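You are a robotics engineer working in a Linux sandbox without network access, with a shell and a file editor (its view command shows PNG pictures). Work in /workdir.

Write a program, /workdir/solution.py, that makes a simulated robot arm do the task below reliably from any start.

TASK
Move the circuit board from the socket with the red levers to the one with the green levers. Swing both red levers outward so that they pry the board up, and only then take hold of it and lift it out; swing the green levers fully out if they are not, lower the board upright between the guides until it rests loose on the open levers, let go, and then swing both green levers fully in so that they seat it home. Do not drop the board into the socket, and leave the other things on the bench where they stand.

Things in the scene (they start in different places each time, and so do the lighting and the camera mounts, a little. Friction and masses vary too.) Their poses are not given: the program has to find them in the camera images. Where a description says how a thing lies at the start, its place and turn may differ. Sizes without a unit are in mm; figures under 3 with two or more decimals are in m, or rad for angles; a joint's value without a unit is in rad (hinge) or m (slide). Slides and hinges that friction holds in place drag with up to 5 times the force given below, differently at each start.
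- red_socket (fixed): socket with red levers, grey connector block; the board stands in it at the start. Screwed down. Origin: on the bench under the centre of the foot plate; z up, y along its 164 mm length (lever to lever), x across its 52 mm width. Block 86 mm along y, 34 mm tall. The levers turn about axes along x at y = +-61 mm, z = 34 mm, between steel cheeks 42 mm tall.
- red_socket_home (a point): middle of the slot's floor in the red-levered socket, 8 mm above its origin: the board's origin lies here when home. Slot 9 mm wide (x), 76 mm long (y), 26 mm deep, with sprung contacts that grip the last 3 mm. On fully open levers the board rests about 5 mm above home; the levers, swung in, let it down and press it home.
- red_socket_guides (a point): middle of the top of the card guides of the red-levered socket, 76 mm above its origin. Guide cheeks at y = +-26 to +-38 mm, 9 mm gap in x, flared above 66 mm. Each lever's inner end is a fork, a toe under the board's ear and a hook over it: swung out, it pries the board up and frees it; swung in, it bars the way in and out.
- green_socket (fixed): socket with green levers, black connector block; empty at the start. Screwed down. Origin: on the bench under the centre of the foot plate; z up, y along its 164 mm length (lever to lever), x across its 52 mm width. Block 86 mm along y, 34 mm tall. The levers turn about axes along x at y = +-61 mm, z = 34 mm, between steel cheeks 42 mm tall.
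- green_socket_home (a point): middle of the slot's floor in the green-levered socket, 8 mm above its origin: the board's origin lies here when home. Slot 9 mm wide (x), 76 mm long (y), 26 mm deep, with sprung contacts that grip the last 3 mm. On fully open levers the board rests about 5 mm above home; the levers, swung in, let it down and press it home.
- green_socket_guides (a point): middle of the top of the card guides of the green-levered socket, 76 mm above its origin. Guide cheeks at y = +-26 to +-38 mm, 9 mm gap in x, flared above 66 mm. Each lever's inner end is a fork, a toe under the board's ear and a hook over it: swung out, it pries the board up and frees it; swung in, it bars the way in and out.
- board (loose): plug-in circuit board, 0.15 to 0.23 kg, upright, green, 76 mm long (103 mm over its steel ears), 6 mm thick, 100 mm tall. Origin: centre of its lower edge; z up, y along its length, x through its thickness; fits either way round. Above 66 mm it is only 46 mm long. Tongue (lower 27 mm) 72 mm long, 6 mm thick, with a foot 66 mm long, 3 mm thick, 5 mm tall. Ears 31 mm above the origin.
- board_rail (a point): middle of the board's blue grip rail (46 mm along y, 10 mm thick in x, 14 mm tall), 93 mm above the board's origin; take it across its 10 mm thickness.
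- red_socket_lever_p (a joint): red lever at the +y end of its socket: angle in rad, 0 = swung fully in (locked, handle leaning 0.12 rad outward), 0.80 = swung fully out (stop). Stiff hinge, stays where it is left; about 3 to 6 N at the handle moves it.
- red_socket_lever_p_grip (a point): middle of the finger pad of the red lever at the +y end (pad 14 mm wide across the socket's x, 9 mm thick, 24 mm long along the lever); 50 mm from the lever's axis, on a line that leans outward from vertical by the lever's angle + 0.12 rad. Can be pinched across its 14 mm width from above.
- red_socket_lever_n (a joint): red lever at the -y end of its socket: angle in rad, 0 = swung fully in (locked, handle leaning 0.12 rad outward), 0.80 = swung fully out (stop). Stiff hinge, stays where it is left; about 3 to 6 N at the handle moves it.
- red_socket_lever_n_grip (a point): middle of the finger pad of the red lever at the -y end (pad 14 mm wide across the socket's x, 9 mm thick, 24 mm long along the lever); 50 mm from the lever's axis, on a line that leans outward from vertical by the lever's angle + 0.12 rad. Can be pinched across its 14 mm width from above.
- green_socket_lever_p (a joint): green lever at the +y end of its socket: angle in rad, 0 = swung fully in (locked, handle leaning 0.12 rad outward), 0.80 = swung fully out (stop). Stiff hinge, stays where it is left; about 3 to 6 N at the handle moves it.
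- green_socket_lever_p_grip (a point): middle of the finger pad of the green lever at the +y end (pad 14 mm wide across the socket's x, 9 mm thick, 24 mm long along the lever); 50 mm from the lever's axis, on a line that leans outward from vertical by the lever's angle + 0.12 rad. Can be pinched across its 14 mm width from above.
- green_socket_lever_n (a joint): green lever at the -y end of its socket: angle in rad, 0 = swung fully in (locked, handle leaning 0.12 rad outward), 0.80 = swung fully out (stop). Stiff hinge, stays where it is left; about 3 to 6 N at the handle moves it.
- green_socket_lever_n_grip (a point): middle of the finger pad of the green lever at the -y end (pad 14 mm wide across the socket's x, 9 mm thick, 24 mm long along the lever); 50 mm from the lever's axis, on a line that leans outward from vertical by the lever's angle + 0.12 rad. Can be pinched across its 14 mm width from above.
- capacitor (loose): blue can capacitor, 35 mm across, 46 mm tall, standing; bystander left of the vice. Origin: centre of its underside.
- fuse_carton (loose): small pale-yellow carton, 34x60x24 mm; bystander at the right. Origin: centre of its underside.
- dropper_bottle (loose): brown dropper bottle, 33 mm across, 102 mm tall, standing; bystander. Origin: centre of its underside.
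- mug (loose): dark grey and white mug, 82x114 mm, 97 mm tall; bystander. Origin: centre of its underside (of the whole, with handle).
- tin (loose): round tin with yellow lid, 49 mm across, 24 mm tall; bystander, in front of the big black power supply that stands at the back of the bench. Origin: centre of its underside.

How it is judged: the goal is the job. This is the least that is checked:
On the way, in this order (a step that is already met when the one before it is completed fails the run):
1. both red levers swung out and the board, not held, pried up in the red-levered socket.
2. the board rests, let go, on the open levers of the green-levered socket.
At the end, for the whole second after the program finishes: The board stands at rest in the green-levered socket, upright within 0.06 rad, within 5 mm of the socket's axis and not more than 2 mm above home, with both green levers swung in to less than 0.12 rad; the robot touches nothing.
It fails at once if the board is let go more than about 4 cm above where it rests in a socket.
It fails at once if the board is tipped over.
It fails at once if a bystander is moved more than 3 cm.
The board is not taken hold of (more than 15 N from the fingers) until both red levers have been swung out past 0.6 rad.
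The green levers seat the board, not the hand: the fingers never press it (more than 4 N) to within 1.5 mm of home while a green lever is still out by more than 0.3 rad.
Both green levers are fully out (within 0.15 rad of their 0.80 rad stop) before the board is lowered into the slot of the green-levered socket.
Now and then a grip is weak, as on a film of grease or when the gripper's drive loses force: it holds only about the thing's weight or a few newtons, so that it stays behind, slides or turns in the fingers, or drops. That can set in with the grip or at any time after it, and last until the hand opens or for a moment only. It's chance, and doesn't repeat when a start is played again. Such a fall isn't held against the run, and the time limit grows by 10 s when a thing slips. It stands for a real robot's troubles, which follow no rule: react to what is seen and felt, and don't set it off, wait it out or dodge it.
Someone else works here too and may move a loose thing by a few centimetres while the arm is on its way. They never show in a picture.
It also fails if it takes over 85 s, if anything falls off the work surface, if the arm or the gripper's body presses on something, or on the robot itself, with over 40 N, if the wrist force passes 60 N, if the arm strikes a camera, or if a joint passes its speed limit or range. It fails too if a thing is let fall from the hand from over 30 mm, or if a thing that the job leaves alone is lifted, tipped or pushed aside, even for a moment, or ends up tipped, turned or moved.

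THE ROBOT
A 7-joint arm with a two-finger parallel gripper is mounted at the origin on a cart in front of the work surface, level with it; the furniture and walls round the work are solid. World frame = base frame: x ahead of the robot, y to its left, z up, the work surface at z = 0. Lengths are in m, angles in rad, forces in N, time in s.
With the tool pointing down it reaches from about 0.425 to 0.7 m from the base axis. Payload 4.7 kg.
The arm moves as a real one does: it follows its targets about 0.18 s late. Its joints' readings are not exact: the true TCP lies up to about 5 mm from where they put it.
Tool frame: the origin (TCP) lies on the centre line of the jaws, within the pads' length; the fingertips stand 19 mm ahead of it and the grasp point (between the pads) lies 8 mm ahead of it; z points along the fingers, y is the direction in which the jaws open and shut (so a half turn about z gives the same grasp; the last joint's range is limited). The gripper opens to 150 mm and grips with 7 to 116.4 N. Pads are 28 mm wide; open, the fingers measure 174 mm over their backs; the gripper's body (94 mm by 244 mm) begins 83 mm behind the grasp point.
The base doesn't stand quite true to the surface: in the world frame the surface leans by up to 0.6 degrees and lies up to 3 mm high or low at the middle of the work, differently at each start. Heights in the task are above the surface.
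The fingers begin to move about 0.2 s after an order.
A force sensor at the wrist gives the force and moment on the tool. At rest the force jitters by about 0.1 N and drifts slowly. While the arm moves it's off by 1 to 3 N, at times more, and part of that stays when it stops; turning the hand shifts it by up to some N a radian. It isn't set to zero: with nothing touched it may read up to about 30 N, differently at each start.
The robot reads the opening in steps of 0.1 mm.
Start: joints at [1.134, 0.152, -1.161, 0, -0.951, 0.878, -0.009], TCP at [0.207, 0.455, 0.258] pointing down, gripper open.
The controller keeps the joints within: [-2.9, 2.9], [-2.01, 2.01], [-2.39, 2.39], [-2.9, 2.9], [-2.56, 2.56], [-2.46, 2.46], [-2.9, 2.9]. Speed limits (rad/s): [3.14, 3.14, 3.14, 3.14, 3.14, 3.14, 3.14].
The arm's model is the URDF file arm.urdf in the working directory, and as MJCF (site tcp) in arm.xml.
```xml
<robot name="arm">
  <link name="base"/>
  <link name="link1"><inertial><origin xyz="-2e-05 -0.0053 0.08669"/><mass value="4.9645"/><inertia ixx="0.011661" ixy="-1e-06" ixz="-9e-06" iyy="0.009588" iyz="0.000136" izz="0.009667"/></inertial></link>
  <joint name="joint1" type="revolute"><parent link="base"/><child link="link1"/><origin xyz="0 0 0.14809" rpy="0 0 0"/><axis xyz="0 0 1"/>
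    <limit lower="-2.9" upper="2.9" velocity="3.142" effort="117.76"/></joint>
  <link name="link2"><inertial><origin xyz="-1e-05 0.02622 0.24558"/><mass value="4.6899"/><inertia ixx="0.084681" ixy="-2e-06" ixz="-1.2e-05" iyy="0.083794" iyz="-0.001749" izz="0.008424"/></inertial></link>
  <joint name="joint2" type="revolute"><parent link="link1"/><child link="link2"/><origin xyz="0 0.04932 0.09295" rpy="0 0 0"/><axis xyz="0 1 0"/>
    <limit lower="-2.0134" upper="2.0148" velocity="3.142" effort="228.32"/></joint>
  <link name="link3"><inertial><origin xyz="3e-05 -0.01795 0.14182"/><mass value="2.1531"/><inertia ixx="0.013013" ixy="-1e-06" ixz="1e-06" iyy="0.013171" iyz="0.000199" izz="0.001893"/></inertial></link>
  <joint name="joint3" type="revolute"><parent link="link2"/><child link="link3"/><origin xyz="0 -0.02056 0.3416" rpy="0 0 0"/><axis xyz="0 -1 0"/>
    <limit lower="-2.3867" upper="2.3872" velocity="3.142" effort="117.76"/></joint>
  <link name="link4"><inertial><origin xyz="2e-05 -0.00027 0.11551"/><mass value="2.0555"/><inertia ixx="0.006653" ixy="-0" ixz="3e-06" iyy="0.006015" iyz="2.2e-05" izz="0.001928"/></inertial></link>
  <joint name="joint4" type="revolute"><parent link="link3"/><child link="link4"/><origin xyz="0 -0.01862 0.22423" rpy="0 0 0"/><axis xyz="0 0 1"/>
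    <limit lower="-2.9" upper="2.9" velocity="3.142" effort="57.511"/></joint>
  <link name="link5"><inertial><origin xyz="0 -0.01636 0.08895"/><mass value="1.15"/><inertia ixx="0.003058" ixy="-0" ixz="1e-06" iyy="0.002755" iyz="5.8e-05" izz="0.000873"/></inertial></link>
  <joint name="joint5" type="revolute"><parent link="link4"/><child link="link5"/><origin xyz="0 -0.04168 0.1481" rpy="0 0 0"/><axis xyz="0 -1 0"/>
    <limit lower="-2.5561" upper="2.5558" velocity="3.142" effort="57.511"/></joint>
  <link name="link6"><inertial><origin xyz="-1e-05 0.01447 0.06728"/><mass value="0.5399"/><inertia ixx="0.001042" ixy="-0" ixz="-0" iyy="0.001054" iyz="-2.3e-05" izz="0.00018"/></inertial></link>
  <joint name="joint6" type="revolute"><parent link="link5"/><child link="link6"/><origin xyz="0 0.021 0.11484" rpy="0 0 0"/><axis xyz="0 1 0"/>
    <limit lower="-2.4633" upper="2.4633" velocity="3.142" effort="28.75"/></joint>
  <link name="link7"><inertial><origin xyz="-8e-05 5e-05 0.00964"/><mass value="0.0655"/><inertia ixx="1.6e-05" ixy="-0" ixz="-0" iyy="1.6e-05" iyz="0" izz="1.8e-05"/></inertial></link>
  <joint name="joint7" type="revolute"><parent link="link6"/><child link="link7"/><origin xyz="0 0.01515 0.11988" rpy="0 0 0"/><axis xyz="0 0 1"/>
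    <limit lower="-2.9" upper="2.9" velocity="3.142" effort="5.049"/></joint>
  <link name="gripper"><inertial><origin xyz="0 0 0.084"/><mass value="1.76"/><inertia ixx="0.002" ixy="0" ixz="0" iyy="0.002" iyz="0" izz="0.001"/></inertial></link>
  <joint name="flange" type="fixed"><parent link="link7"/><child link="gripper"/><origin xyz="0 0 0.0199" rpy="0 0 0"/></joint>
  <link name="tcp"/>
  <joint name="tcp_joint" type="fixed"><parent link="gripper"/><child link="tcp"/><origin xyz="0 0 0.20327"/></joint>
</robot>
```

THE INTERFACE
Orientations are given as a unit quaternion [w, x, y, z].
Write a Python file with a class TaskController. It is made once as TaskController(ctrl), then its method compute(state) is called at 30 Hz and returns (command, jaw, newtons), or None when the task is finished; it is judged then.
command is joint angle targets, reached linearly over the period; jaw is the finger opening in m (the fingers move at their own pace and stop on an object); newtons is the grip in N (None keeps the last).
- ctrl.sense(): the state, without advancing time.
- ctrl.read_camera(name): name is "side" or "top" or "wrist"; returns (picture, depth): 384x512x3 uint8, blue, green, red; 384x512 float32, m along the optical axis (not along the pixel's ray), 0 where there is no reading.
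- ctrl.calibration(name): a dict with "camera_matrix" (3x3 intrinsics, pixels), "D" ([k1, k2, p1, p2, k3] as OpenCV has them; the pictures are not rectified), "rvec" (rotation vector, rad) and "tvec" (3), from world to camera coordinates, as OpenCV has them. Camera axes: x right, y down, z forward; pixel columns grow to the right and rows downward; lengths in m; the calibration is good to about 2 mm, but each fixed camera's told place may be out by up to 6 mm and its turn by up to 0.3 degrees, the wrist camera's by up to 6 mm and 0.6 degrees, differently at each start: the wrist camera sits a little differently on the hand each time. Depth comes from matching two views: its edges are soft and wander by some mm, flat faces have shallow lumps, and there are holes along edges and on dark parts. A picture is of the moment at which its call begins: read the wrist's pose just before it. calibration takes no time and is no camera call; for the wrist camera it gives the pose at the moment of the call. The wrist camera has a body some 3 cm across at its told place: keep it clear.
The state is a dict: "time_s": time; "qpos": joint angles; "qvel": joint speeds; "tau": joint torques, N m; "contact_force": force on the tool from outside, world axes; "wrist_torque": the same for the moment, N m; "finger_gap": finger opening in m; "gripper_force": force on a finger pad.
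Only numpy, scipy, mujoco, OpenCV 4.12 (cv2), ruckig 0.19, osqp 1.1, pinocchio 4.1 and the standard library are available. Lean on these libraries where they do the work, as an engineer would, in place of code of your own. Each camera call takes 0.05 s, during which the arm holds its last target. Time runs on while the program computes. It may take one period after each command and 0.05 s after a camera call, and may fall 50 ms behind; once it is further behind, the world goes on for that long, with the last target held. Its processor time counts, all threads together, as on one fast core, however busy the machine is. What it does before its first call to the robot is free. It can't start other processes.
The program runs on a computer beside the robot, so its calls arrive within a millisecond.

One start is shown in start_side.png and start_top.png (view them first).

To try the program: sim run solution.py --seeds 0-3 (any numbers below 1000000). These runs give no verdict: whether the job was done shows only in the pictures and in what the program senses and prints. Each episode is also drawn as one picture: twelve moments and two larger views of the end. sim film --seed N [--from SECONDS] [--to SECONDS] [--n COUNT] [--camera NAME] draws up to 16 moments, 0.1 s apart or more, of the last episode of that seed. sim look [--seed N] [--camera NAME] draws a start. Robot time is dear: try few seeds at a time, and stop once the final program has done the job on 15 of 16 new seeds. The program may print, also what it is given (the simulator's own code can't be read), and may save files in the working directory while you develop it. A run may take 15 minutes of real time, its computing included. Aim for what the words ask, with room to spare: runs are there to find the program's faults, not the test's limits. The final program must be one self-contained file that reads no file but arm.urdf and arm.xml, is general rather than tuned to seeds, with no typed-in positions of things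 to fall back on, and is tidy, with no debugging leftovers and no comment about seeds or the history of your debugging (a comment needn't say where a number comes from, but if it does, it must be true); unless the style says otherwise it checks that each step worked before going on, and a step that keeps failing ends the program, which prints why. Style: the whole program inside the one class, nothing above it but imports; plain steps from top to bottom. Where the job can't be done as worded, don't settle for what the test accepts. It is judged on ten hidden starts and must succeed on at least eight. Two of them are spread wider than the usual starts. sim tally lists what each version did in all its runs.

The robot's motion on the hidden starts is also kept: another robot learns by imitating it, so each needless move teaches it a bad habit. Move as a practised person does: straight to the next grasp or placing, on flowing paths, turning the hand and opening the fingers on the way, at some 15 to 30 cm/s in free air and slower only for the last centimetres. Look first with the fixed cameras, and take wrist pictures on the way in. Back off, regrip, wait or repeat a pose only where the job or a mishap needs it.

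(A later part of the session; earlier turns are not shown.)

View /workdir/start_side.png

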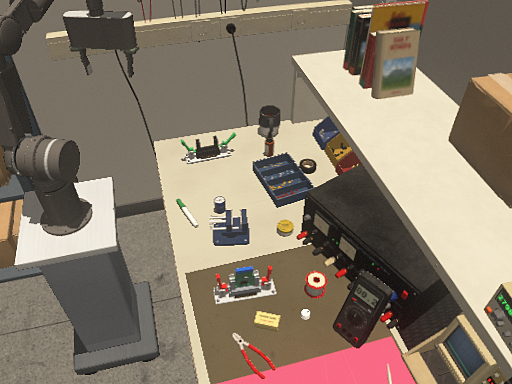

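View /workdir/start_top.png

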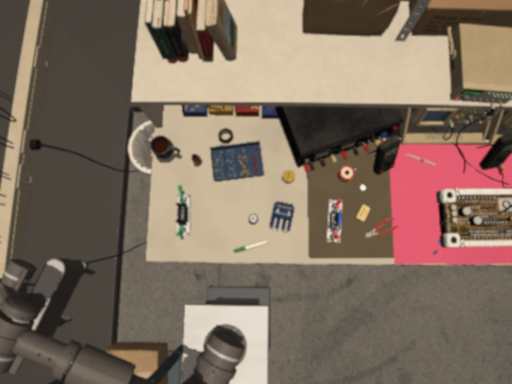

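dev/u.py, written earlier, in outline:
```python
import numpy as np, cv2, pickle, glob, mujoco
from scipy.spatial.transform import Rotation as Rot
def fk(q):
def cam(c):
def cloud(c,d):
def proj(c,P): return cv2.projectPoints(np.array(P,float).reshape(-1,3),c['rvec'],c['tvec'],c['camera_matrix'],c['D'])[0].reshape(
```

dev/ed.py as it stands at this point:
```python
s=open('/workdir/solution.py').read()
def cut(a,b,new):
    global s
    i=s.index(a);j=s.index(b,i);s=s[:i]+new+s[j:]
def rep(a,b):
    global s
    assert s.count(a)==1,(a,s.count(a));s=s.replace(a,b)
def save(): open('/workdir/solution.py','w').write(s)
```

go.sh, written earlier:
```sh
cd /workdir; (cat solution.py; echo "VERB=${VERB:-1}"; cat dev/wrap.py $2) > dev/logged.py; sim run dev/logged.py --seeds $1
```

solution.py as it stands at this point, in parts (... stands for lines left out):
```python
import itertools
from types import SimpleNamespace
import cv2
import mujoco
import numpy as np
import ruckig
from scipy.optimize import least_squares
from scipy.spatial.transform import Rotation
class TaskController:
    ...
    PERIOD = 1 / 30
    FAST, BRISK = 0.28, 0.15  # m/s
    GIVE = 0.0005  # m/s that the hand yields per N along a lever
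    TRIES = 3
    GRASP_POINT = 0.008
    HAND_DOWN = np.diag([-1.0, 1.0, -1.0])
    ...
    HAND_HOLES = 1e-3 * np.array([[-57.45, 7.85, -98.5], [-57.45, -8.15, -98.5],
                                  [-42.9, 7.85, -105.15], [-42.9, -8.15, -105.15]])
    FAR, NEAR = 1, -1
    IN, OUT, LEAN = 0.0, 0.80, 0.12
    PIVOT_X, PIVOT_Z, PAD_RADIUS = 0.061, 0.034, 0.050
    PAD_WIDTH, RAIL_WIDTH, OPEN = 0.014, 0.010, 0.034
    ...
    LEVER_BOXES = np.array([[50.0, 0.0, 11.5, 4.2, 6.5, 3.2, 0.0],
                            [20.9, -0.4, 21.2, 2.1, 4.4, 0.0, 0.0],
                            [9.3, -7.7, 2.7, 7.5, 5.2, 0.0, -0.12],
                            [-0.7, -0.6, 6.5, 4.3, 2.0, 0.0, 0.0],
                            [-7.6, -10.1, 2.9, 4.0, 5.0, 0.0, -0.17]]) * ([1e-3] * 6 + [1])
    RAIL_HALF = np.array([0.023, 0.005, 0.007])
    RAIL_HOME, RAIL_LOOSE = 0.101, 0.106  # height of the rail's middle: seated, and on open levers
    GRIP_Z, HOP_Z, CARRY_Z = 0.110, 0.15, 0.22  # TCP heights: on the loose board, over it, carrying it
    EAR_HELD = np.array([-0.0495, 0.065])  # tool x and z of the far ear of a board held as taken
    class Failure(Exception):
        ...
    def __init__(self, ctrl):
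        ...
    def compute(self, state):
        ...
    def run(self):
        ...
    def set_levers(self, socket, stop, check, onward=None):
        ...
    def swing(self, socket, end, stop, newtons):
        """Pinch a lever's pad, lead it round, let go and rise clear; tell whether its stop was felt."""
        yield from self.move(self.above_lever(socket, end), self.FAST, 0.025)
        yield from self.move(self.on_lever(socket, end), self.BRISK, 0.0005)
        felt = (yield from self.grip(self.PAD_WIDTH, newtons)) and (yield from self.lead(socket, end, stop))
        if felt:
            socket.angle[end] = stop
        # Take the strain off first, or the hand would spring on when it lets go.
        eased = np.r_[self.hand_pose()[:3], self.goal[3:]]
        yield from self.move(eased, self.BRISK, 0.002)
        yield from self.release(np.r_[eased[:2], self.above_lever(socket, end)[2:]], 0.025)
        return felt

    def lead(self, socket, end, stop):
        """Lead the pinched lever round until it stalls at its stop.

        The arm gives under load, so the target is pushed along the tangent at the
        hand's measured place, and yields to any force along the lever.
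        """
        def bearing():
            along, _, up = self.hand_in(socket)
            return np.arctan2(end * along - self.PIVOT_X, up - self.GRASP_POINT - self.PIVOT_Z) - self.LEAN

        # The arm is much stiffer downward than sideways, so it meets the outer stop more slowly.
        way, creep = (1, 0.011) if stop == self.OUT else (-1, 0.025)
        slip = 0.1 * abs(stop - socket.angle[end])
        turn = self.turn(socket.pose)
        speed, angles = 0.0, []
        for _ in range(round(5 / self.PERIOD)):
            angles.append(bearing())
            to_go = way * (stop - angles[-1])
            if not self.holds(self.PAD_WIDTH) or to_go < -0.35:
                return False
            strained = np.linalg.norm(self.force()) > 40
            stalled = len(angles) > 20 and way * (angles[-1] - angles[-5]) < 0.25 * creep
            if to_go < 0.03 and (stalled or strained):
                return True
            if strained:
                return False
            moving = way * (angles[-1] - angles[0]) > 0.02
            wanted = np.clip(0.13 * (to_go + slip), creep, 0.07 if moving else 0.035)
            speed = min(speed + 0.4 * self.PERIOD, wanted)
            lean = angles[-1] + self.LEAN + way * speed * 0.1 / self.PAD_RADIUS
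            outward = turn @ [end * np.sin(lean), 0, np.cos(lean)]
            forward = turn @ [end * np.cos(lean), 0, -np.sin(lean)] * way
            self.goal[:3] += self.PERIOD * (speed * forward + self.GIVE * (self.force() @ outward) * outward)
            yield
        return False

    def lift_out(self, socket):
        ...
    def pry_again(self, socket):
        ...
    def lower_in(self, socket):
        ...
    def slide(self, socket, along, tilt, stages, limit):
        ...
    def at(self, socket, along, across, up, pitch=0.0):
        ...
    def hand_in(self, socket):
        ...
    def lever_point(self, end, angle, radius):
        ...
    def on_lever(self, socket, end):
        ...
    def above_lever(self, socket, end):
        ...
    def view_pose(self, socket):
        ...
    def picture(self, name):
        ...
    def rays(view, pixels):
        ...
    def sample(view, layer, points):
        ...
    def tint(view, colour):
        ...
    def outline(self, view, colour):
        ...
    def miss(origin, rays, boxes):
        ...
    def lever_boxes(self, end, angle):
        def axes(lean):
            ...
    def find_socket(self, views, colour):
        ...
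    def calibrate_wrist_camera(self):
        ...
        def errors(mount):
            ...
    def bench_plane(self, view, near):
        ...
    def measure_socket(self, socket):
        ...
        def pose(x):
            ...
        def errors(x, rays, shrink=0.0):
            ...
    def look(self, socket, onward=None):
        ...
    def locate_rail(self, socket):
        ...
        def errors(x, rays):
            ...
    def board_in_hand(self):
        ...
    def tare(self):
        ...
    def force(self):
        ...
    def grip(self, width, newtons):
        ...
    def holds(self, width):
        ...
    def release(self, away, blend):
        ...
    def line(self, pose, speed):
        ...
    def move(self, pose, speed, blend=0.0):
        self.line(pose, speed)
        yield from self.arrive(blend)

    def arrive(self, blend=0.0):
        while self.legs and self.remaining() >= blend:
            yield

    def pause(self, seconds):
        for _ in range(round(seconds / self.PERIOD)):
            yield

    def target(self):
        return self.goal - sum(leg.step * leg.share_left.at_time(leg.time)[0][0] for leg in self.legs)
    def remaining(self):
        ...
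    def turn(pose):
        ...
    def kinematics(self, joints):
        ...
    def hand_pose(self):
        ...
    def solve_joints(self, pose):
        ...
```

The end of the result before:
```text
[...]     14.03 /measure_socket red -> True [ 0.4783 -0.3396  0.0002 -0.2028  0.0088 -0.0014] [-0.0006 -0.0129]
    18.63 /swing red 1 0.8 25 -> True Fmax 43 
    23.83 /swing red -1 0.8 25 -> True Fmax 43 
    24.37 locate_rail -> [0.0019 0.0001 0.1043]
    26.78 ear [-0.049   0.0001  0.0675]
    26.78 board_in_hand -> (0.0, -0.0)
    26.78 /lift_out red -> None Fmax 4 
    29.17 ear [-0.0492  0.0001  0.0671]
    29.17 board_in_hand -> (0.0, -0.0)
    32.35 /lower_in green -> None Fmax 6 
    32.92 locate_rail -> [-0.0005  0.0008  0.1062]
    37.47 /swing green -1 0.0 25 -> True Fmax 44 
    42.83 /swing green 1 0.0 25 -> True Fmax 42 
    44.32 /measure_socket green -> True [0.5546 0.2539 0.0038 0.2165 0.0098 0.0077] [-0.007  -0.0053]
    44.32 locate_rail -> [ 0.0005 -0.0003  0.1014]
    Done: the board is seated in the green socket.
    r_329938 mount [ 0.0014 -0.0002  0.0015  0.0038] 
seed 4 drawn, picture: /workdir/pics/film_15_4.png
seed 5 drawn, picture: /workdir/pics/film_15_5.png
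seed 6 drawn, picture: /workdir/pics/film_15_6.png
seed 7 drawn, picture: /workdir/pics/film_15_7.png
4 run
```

```bash
cd /workdir/dev; cat > sw.py <<'E'
from u import *
import sys
A=[];F=[];V=[]
for n in sys.argv[1:]:
  log,pics,marks,S=pickle.load(open('../data/r_%s.pkl'%n,'rb'))
  for m,m2 in zip([m for m in marks if m[1]=='swing'],[m for m in marks if m[1]=='/swing']):
    s=S[m[2]];e=m[3];way=1 if m[4] else -1;R=Rot.from_euler('ZYX',s['pose'][3:]).as_matrix();a=[]
    for l in log:
        if m[0]<l['time_s']<m2[0] and l['gripper_force']>0:
            p=(fk(l['qpos'])[0]-s['pose'][:3])@R;ph=np.arctan2(e*p[0]-.061,p[2]-.042);f=(l['contact_force']-l['zero'][:3])@R
            a.append(ph-.12);A.append(ph-.12);F.append([-way*f@[e*np.cos(ph),0,-np.sin(ph)],f[1],f@[e*np.sin(ph),0,np.cos(ph)]]);V.append(np.clip(way*(a[-1]-a[max(-5,-len(a))])*50*7.5,-2,30))
plot(np.arange(len(A))/30,[('angle',A),('F tang, across, radial',F),('v mm/s',V)],'../pics/b.png',H=380,W=2000)
E
python3 sw.py 345748 312122
```

View /workdir/pics/b.png

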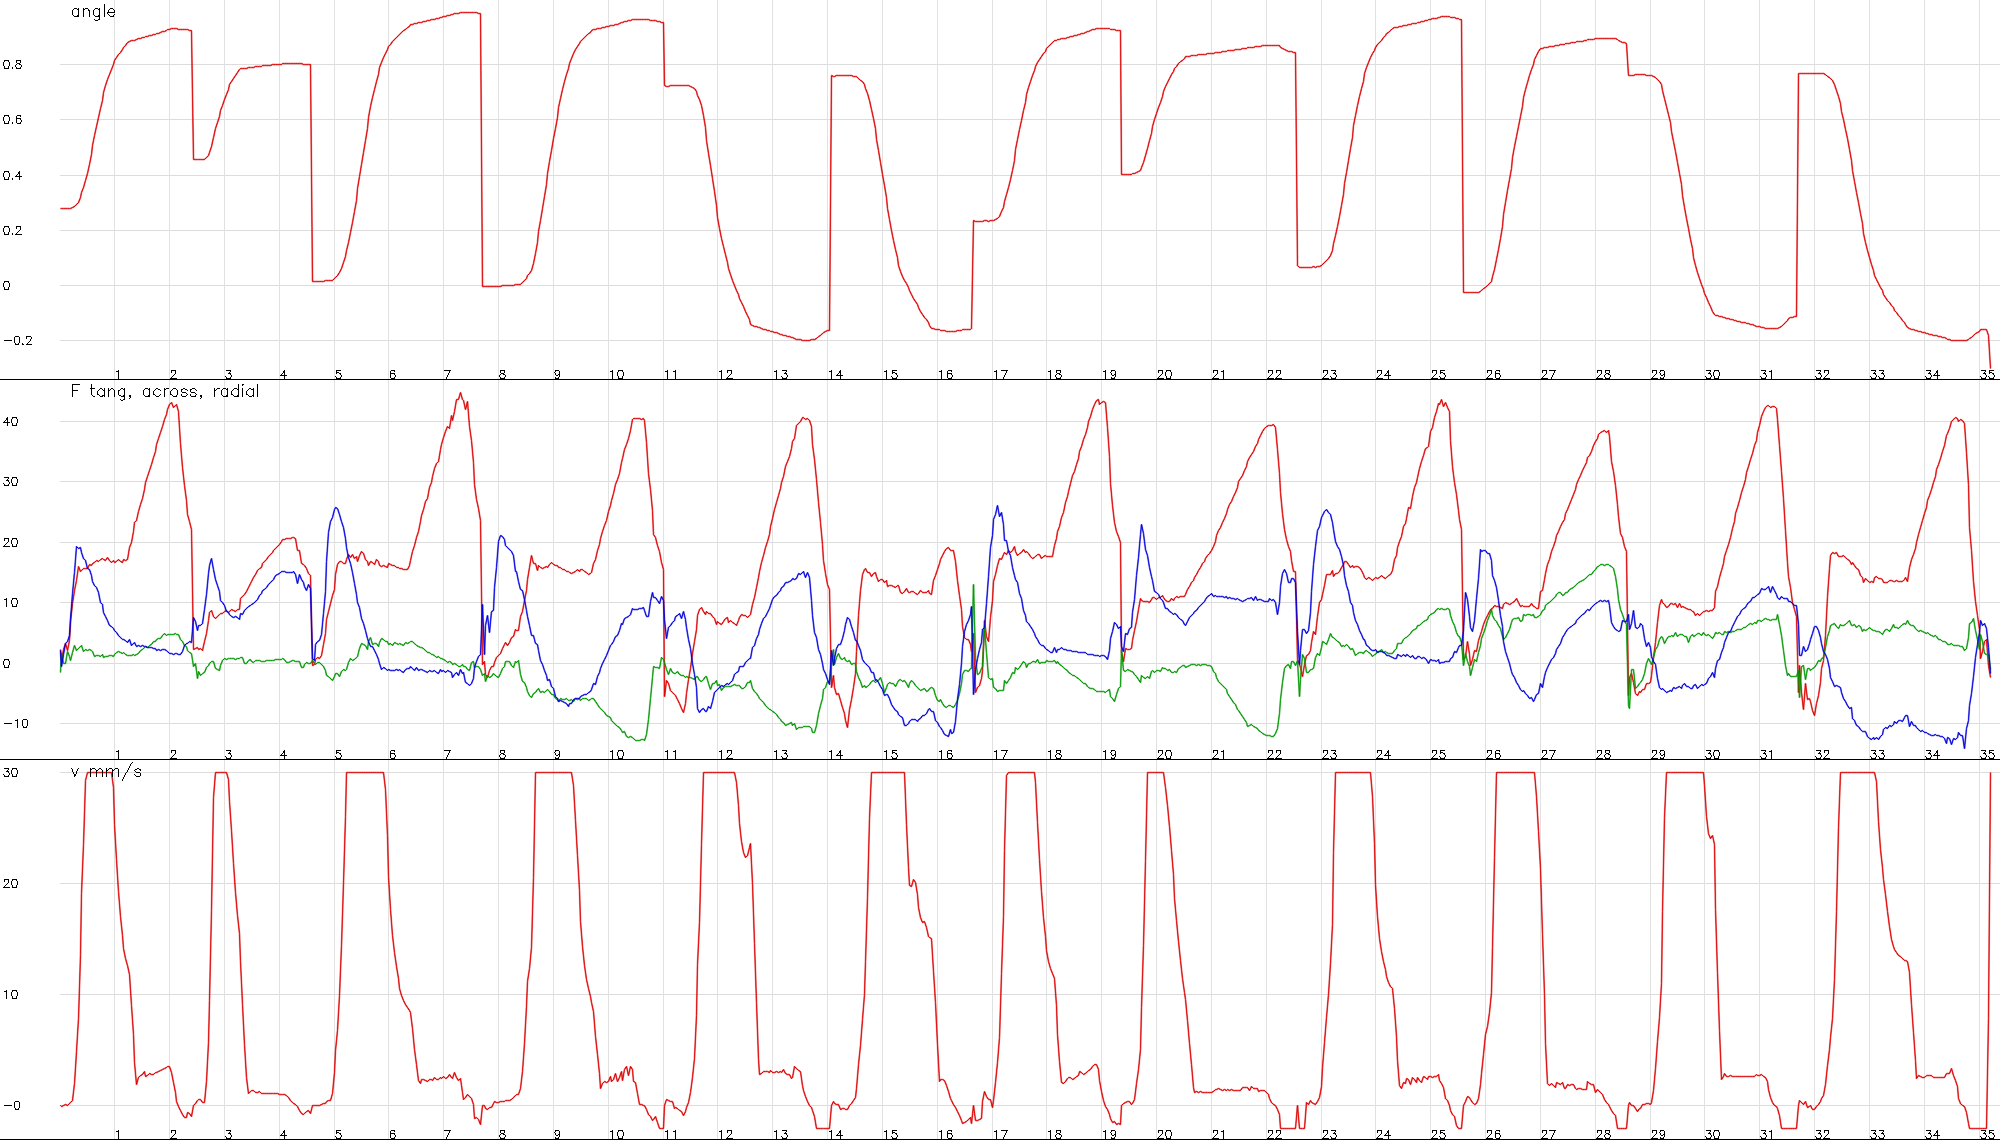

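```bash
cd /workdir/dev; python3 - <<'E'
from ed import *
rep("(1, 0.011)","(1, 0.013)")
rep("slip = 0.1 * abs","slip = 0.12 * abs")
rep("< 0.25 * creep","< 0.013")
rep("if to_go < 0.03 and (stalled or strained):","if to_go + 0.5 * slip < 0.06 and (stalled or strained):")
rep("self.force()) > 40","self.force()) > 44")
rep("        speed, angles = 0.0, []\n","        speed, angles = 0.0, []\n        self.ease()\n")
rep('''        eased = np.r_[self.hand_pose()[:3], self.goal[3:]]
        yield from self.move(eased, self.BRISK, 0.002)
        yield from self.release(np.r_[eased[:2],''','''        self.ease()
        yield from self.arrive(0.002)
        yield from self.release(np.r_[self.goal[:2],''')
rep('''    def pause(''','''    def ease(self):
        """Bring the target back to where the hand is."""
        self.line(np.r_[self.hand_pose()[:3], self.goal[3:]], self.BRISK)

    def pause(''')
rep("TRIES = 3","TRIES = 4")
save()
E
bash go.sh 103-110 | grep -v -e coarse -e ' ear ' -e drawn
```

```text
seed 103: ran (40.0 s)
  peaks (forces smoothed over 0.04 s; joint_speed as a share of its limit): {'wrist_N': 30.99, 'joint_speed': 0.3}
  printed:
    2.13 /measure_socket green -> True [ 0.5194  0.1006 -0.0042  0.0999  0.0078 -0.0001] [0.5462 0.4149]
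    5.37 /swing green 1 0.8 25 -> True Fmax 26 
    9.43 /swing green -1 0.8 25 -> True Fmax 20 
    10.58 /measure_socket green -> True [ 0.522   0.103  -0.0038  0.0995  0.0069  0.0034] [0.8047 0.7975]
    11.83 /measure_socket red -> True [ 0.5276 -0.3988 -0.0026  0.235   0.0049 -0.0048] [-0.0082 -0.014 ]
    16.17 /swing red 1 0.8 25 -> True Fmax 30 
    20.53 /swing red -1 0.8 25 -> True Fmax 23 
    21.07 locate_rail -> [ 0.0014 -0.0015  0.1044]
    23.48 board_in_hand -> (0.0, -0.0)
    23.48 /lift_out red -> None Fmax 5 
    25.50 board_in_hand -> (0.0, -0.0)
    28.68 /lower_in green -> None Fmax 6 
    29.25 locate_rail -> [-0.0022  0.0006  0.1061]
    32.70 /swing green -1 0.0 25 -> True Fmax 16 
    37.17 /swing green 1 0.0 25 -> True Fmax 23 
    38.65 /measure_socket green -> True [ 0.5217  0.103  -0.0037  0.0991  0.0064  0.0033] [-0.0031 -0.001 ]
    38.65 locate_rail -> [0.0007 0.0017 0.1016]
    Done: the board is seated in the green socket.
    r_314973 mount [-0.0032 -0.0018  0.0005 -0.0028] 
seed 104: ran (42.0 s)
  peaks (forces smoothed over 0.04 s; joint_speed as a share of its limit): {'wrist_N': 28.6, 'joint_speed': 0.26}
  printed:
    3.60 /measure_socket green -> True [ 0.4723 -0.3815 -0.0015 -0.0725  0.0093 -0.0038] [0.5824 0.2957]
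    6.77 /swing green 1 0.8 25 -> True Fmax 23 
    11.13 /swing green -1 0.8 25 -> True Fmax 29 
    12.28 /measure_socket green -> True [ 0.4725 -0.3814 -0.0013 -0.0723  0.009  -0.0038] [0.7873 0.7874]
    13.63 /measure_socket red -> True [ 0.5025  0.1357 -0.0014 -0.272   0.0135  0.0005] [ 0.0071 -0.0016]
    17.27 /swing red 1 0.8 25 -> True Fmax 27 
    21.87 /swing red -1 0.8 25 -> True Fmax 27 
    22.40 locate_rail -> [-0.0003 -0.0003  0.107 ]
    24.82 board_in_hand -> (0.0, -0.0)
    24.82 /lift_out red -> None Fmax 8 
    26.90 board_in_hand -> (0.0, -0.0)
    30.42 /lower_in green -> None Fmax 8 
    30.98 locate_rail -> [ 0.0008 -0.0005  0.1048]
    34.80 /swing green -1 0.0 25 -> True Fmax 27 
    39.17 /swing green 1 0.0 25 -> True Fmax 16 
    40.65 /measure_socket green -> True [ 0.4724 -0.3816 -0.0014 -0.0725  0.0086 -0.0042] [-0.0047 -0.02  ]
    40.65 locate_rail -> [ 0.0005 -0.0013  0.0999]
    Done: the board is seated in the green socket.
    r_317414 mount [ 0.0013 -0.0032  0.0005 -0.0014] 
seed 105: ran (42.1 s)
  peaks (forces smoothed over 0.04 s; joint_speed as a share of its limit): {'wrist_N': 26.11, 'joint_speed': 0.37}
  printed:
    3.53 /measure_socket green -> True [ 0.4982 -0.3594  0.0033  0.0147  0.0122 -0.0063] [0.5359 0.4335]
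    6.80 /swing green 1 0.8 25 -> True Fmax 27 
    10.93 /swing green -1 0.8 25 -> True Fmax 26 
    12.08 /measure_socket green -> True [ 0.4985 -0.3585  0.0033  0.0156  0.0115 -0.0062] [0.7834 0.7832]
    13.40 /measure_socket red -> True [ 0.5367  0.1475  0.0013 -0.007   0.0128  0.0006] [ 0.0072 -0.006 ]
    17.10 /swing red 1 0.8 25 -> True Fmax 24 
    21.70 /swing red -1 0.8 25 -> True Fmax 23 
    22.23 locate_rail -> [-0.     -0.0011  0.106 ]
    24.65 board_in_hand -> (0.0, -0.0)
    24.65 /lift_out red -> None Fmax 5 
    26.70 board_in_hand -> (0.0, -0.0)
    30.22 /lower_in green -> None Fmax 10 
    30.78 locate_rail -> [-0.0003 -0.0014  0.105 ]
    34.53 /swing green -1 0.0 25 -> True Fmax 25 
    39.27 /swing green 1 0.0 25 -> True Fmax 21 
    40.75 /measure_socket green -> True [ 0.498  -0.3592  0.0034  0.0151  0.0121 -0.0066] [-0.0095 -0.0178]
    40.75 locate_rail -> [ 0.0005 -0.0011  0.0996]
    Done: the board is seated in the green socket.
    r_328941 mount [-0.0054  0.0009  0.0015  0.008 ] 
seed 106: ran (40.42 s)
  peaks (forces smoothed over 0.04 s; joint_speed as a share of its limit): {'wrist_N': 31.08, 'joint_speed': 0.39}
  printed:
    2.40 /measure_socket green -> True [ 0.5047  0.0136 -0.0026 -0.234   0.0045  0.0134] [0.8012 0.3216]
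    6.67 /swing green -1 0.8 25 -> True Fmax 23 
    7.82 /measure_socket green -> False [ 0.5047  0.0136 -0.0026 -0.234   0.0045  0.0134] [0.8012 0.3216]
    9.37 /measure_socket green -> True [ 0.508   0.0148 -0.0008 -0.2301  0.0041  0.0168] [0.7846 0.8291]
    10.72 /measure_socket red -> True [ 0.4428 -0.3483 -0.0036 -0.0424 -0.0016  0.0075] [-0.0059 -0.0099]
    14.72 /swing red 1 0.8 25 -> True Fmax 30 
    18.98 /swing red -1 0.8 25 -> True Fmax 29 
    19.52 locate_rail -> [ 0.0017 -0.0012  0.1057]
    21.93 board_in_hand -> (0.0, -0.0)
    21.93 /lift_out red -> None Fmax 6 
    23.48 board_in_hand -> (0.0, -0.0)
    26.80 /lower_in green -> None Fmax 16 
    27.37 locate_rail -> [-0.0021  0.0001  0.1053]
    30.98 /swing green -1 0.0 25 -> True Fmax 20 
    35.48 /swing green 1 0.0 25 -> True Fmax 24 
    36.97 /measure_socket green -> False [ 0.508   0.0148 -0.0008 -0.2301  0.0041  0.0168] [-0.0059 -0.0099]
    38.02 /measure_socket green -> False [ 0.508   0.0148 -0.0008 -0.2301  0.0041  0.0168] [-0.0059 -0.0099]
    39.07 /measure_socket green -> True [ 0.5084  0.0158 -0.0006 -0.231   0.0038  0.0173] [-0.0038  0.0014]
    39.07 locate_rail -> [0.001  0.001  0.1019]
    Done: the board is seated in the green socket.
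    r_293073 mount [-0.0017  0.0002  0.0035 -0.0007] 
seed 107: ran (45.03 s)
  peaks (forces smoothed over 0.04 s; joint_speed as a share of its limit): {'wrist_N': 29.75, 'joint_speed': 0.31}
  printed:
    3.60 /measure_socket green -> True [ 0.4252 -0.3803 -0.0012  0.3276  0.0012 -0.0023] [0.3465 0.1232]
    7.03 /swing green 1 0.8 25 -> True Fmax 27 
    11.40 /swing green -1 0.8 25 -> True Fmax 23 
    12.55 /measure_socket green -> True [ 0.4256 -0.38   -0.0011  0.3275  0.0021 -0.0018] [0.7906 0.7929]
    14.00 /measure_socket red -> True [ 0.5155  0.143  -0.0036  0.1488  0.0073  0.0044] [0.0109 0.0097]
    18.03 /swing red 1 0.8 25 -> True Fmax 31 
    22.63 /swing red -1 0.8 25 -> True Fmax 25 
    23.17 locate_rail -> [-0.0015 -0.0015  0.1064]
    27.95 board_in_hand -> (0.0, -0.0)
    27.95 /lift_out red -> None Fmax 5 
    30.10 board_in_hand -> (0.0, -0.0)
    33.62 /lower_in green -> None Fmax 12 
    34.18 locate_rail -> [0.0006 0.0004 0.106 ]
    37.93 /swing green -1 0.0 25 -> True Fmax 24 
    42.20 /swing green 1 0.0 25 -> True Fmax 21 
    43.68 /measure_socket green -> True [ 0.4254 -0.3802 -0.0012  0.3298  0.0015 -0.0024] [ 0.0013 -0.0052]
    43.68 locate_rail -> [0.0005 0.0002 0.1004]
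    Done: the board is seated in the green socket.
    r_316627 mount [-0.002   0.0004 -0.0017  0.0081] 
seed 108: ran (56.37 s)
  peaks (forces smoothed over 0.04 s; joint_speed as a share of its limit): {'wrist_N': 46.11, 'joint_speed': 0.3}
  printed:
    3.67 /measure_socket green -> True [ 0.4886 -0.3879  0.003   0.2592 -0.0052 -0.    ] [0.2572 0.1523]
    7.50 /swing green 1 0.8 25 -> True Fmax 31 
    11.60 /swing green -1 0.8 25 -> True Fmax 26 
    12.75 /measure_socket green -> True [ 0.4888 -0.3874  0.0029  0.2588 -0.005   0.0003] [0.7743 0.7234]
    18.12 /swing green -1 0.8 37 -> False Fmax 47 
    19.47 /measure_socket green -> True [ 0.4889 -0.3876  0.0029  0.2589 -0.0051 -0.0001] [0.7775 0.7205]
    23.47 /swing green -1 0.8 49 -> False Fmax 46 
    24.82 /measure_socket green -> True [ 0.4889 -0.3876  0.0029  0.2595 -0.0051 -0.0002] [0.7734 0.7425]
    26.97 /measure_socket red -> True [ 0.4699  0.206   0.0041 -0.1188 -0.0002  0.0081] [-0.006  -0.0035]
    30.97 /swing red 1 0.8 25 -> True Fmax 30 
    35.70 /swing red -1 0.8 25 -> True Fmax 30 
    36.23 locate_rail -> [-0.0012 -0.0007  0.1052]
    38.68 board_in_hand -> (0.0, -0.0)
    38.68 /lift_out red -> None Fmax 4 
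    41.03 board_in_hand -> (0.0, -0.0)
    44.55 /lower_in green -> None Fmax 11 
    45.12 locate_rail -> [ 0.0003 -0.0012  0.1042]
    48.97 /swing green -1 0.0 25 -> True Fmax 27 
    53.53 /swing green 1 0.0 25 -> True Fmax 22 
    55.02 /measure_socket green -> True [ 0.4894 -0.3877  0.0029  0.2587 -0.0047  0.0004] [-0.0262 -0.0277]
    55.02 locate_rail -> [ 0.0001 -0.0002  0.0989]
    Done: the board is seated in the green socket.
    r_301887 mount [-0.0002 -0.0031 -0.0038 -0.0041] 
seed 109: ran (47.03 s)
  peaks (forces smoothed over 0.04 s; joint_speed as a share of its limit): {'wrist_N': 30.33, 'joint_speed': 0.21}
  printed:
    2.30 /measure_socket green -> True [ 0.6074  0.1607 -0.0008 -0.0084 -0.0003 -0.0148] [0.2891 0.3635]
    6.03 /swing green 1 0.8 25 -> True Fmax 28 
    10.23 /swing green -1 0.8 25 -> True Fmax 21 
    11.38 /measure_socket green -> True [ 0.6092  0.1614 -0.0011 -0.0093  0.0001 -0.0132] [0.8036 0.7931]
    12.90 /measure_socket red -> True [ 0.5129 -0.4053  0.0062 -0.1289 -0.003  -0.0139] [-0.0037 -0.0221]
    16.67 /swing red 1 0.8 25 -> True Fmax 24 
    21.33 /swing red -1 0.8 25 -> True Fmax 23 
    21.87 locate_rail -> [ 0.001  -0.0003  0.1034]
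    24.28 board_in_hand -> (0.00407979946456638, -0.0)
    24.28 board_in_hand -> (0.0, -0.0)
    27.68 /lower_in red -> None Fmax 7 
    29.95 board_in_hand -> (0.0, -0.0)
    29.95 /lift_out red -> None Fmax 7 
    32.23 board_in_hand -> (0.0, -0.0)
    35.32 /lower_in green -> None Fmax 7 
    35.88 locate_rail -> [-0.0011 -0.0003  0.1059]
    39.43 /swing green -1 0.0 25 -> True Fmax 18 
    44.20 /swing green 1 0.0 25 -> True Fmax 24 
    45.68 /measure_socket green -> True [ 0.6092  0.1614 -0.0011 -0.009  -0.0003 -0.0131] [-0.009  -0.0047]
    45.68 locate_rail -> [ 0.0005 -0.0007  0.1014]
    Done: the board is seated in the green socket.
    r_309123 mount [-0.006   0.0012  0.0025 -0.0081] 
seed 110: ran (39.87 s)
  peaks (forces smoothed over 0.04 s; joint_speed as a share of its limit): {'wrist_N': 27.88, 'joint_speed': 0.28}
  printed:
    2.10 /measure_socket green -> True [ 0.5662  0.1583 -0.0008  0.1286 -0.0044  0.0019] [0.3478 0.6754]
    5.57 /swing green 1 0.8 25 -> True Fmax 24 
    9.33 /swing green -1 0.8 25 -> True Fmax 21 
    10.48 /measure_socket green -> True [ 0.5683  0.1608  0.0002  0.1294 -0.0053  0.0043] [0.8171 0.7927]
    11.83 /measure_socket red -> True [ 0.4956 -0.3683 -0.0007 -0.0122 -0.0062 -0.0019] [ 0.0025 -0.0128]
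    15.83 /swing red 1 0.8 25 -> True Fmax 28 
    20.33 /swing red -1 0.8 25 -> True Fmax 28 
    20.87 locate_rail -> [ 0.0015 -0.0003  0.105 ]
    23.28 board_in_hand -> (0.0, -0.0)
    23.28 /lift_out red -> None Fmax 5 
    25.43 board_in_hand -> (0.0, -0.0)
    28.65 /lower_in green -> None Fmax 10 
    29.22 locate_rail -> [-0.0013 -0.0001  0.1057]
    32.80 /swing green -1 0.0 25 -> True Fmax 19 
    37.03 /swing green 1 0.0 25 -> True Fmax 18 
    38.52 /measure_socket green -> True [ 0.5683  0.1606  0.0002  0.1269 -0.0056  0.0041] [ 0.0019 -0.0058]
    38.52 locate_rail -> [0.0005 0.0007 0.1016]
    Done: the board is seated in the green socket.
    r_299118 mount [-0.0006 -0.0041  0.0023 -0.0004] 
8 run
```

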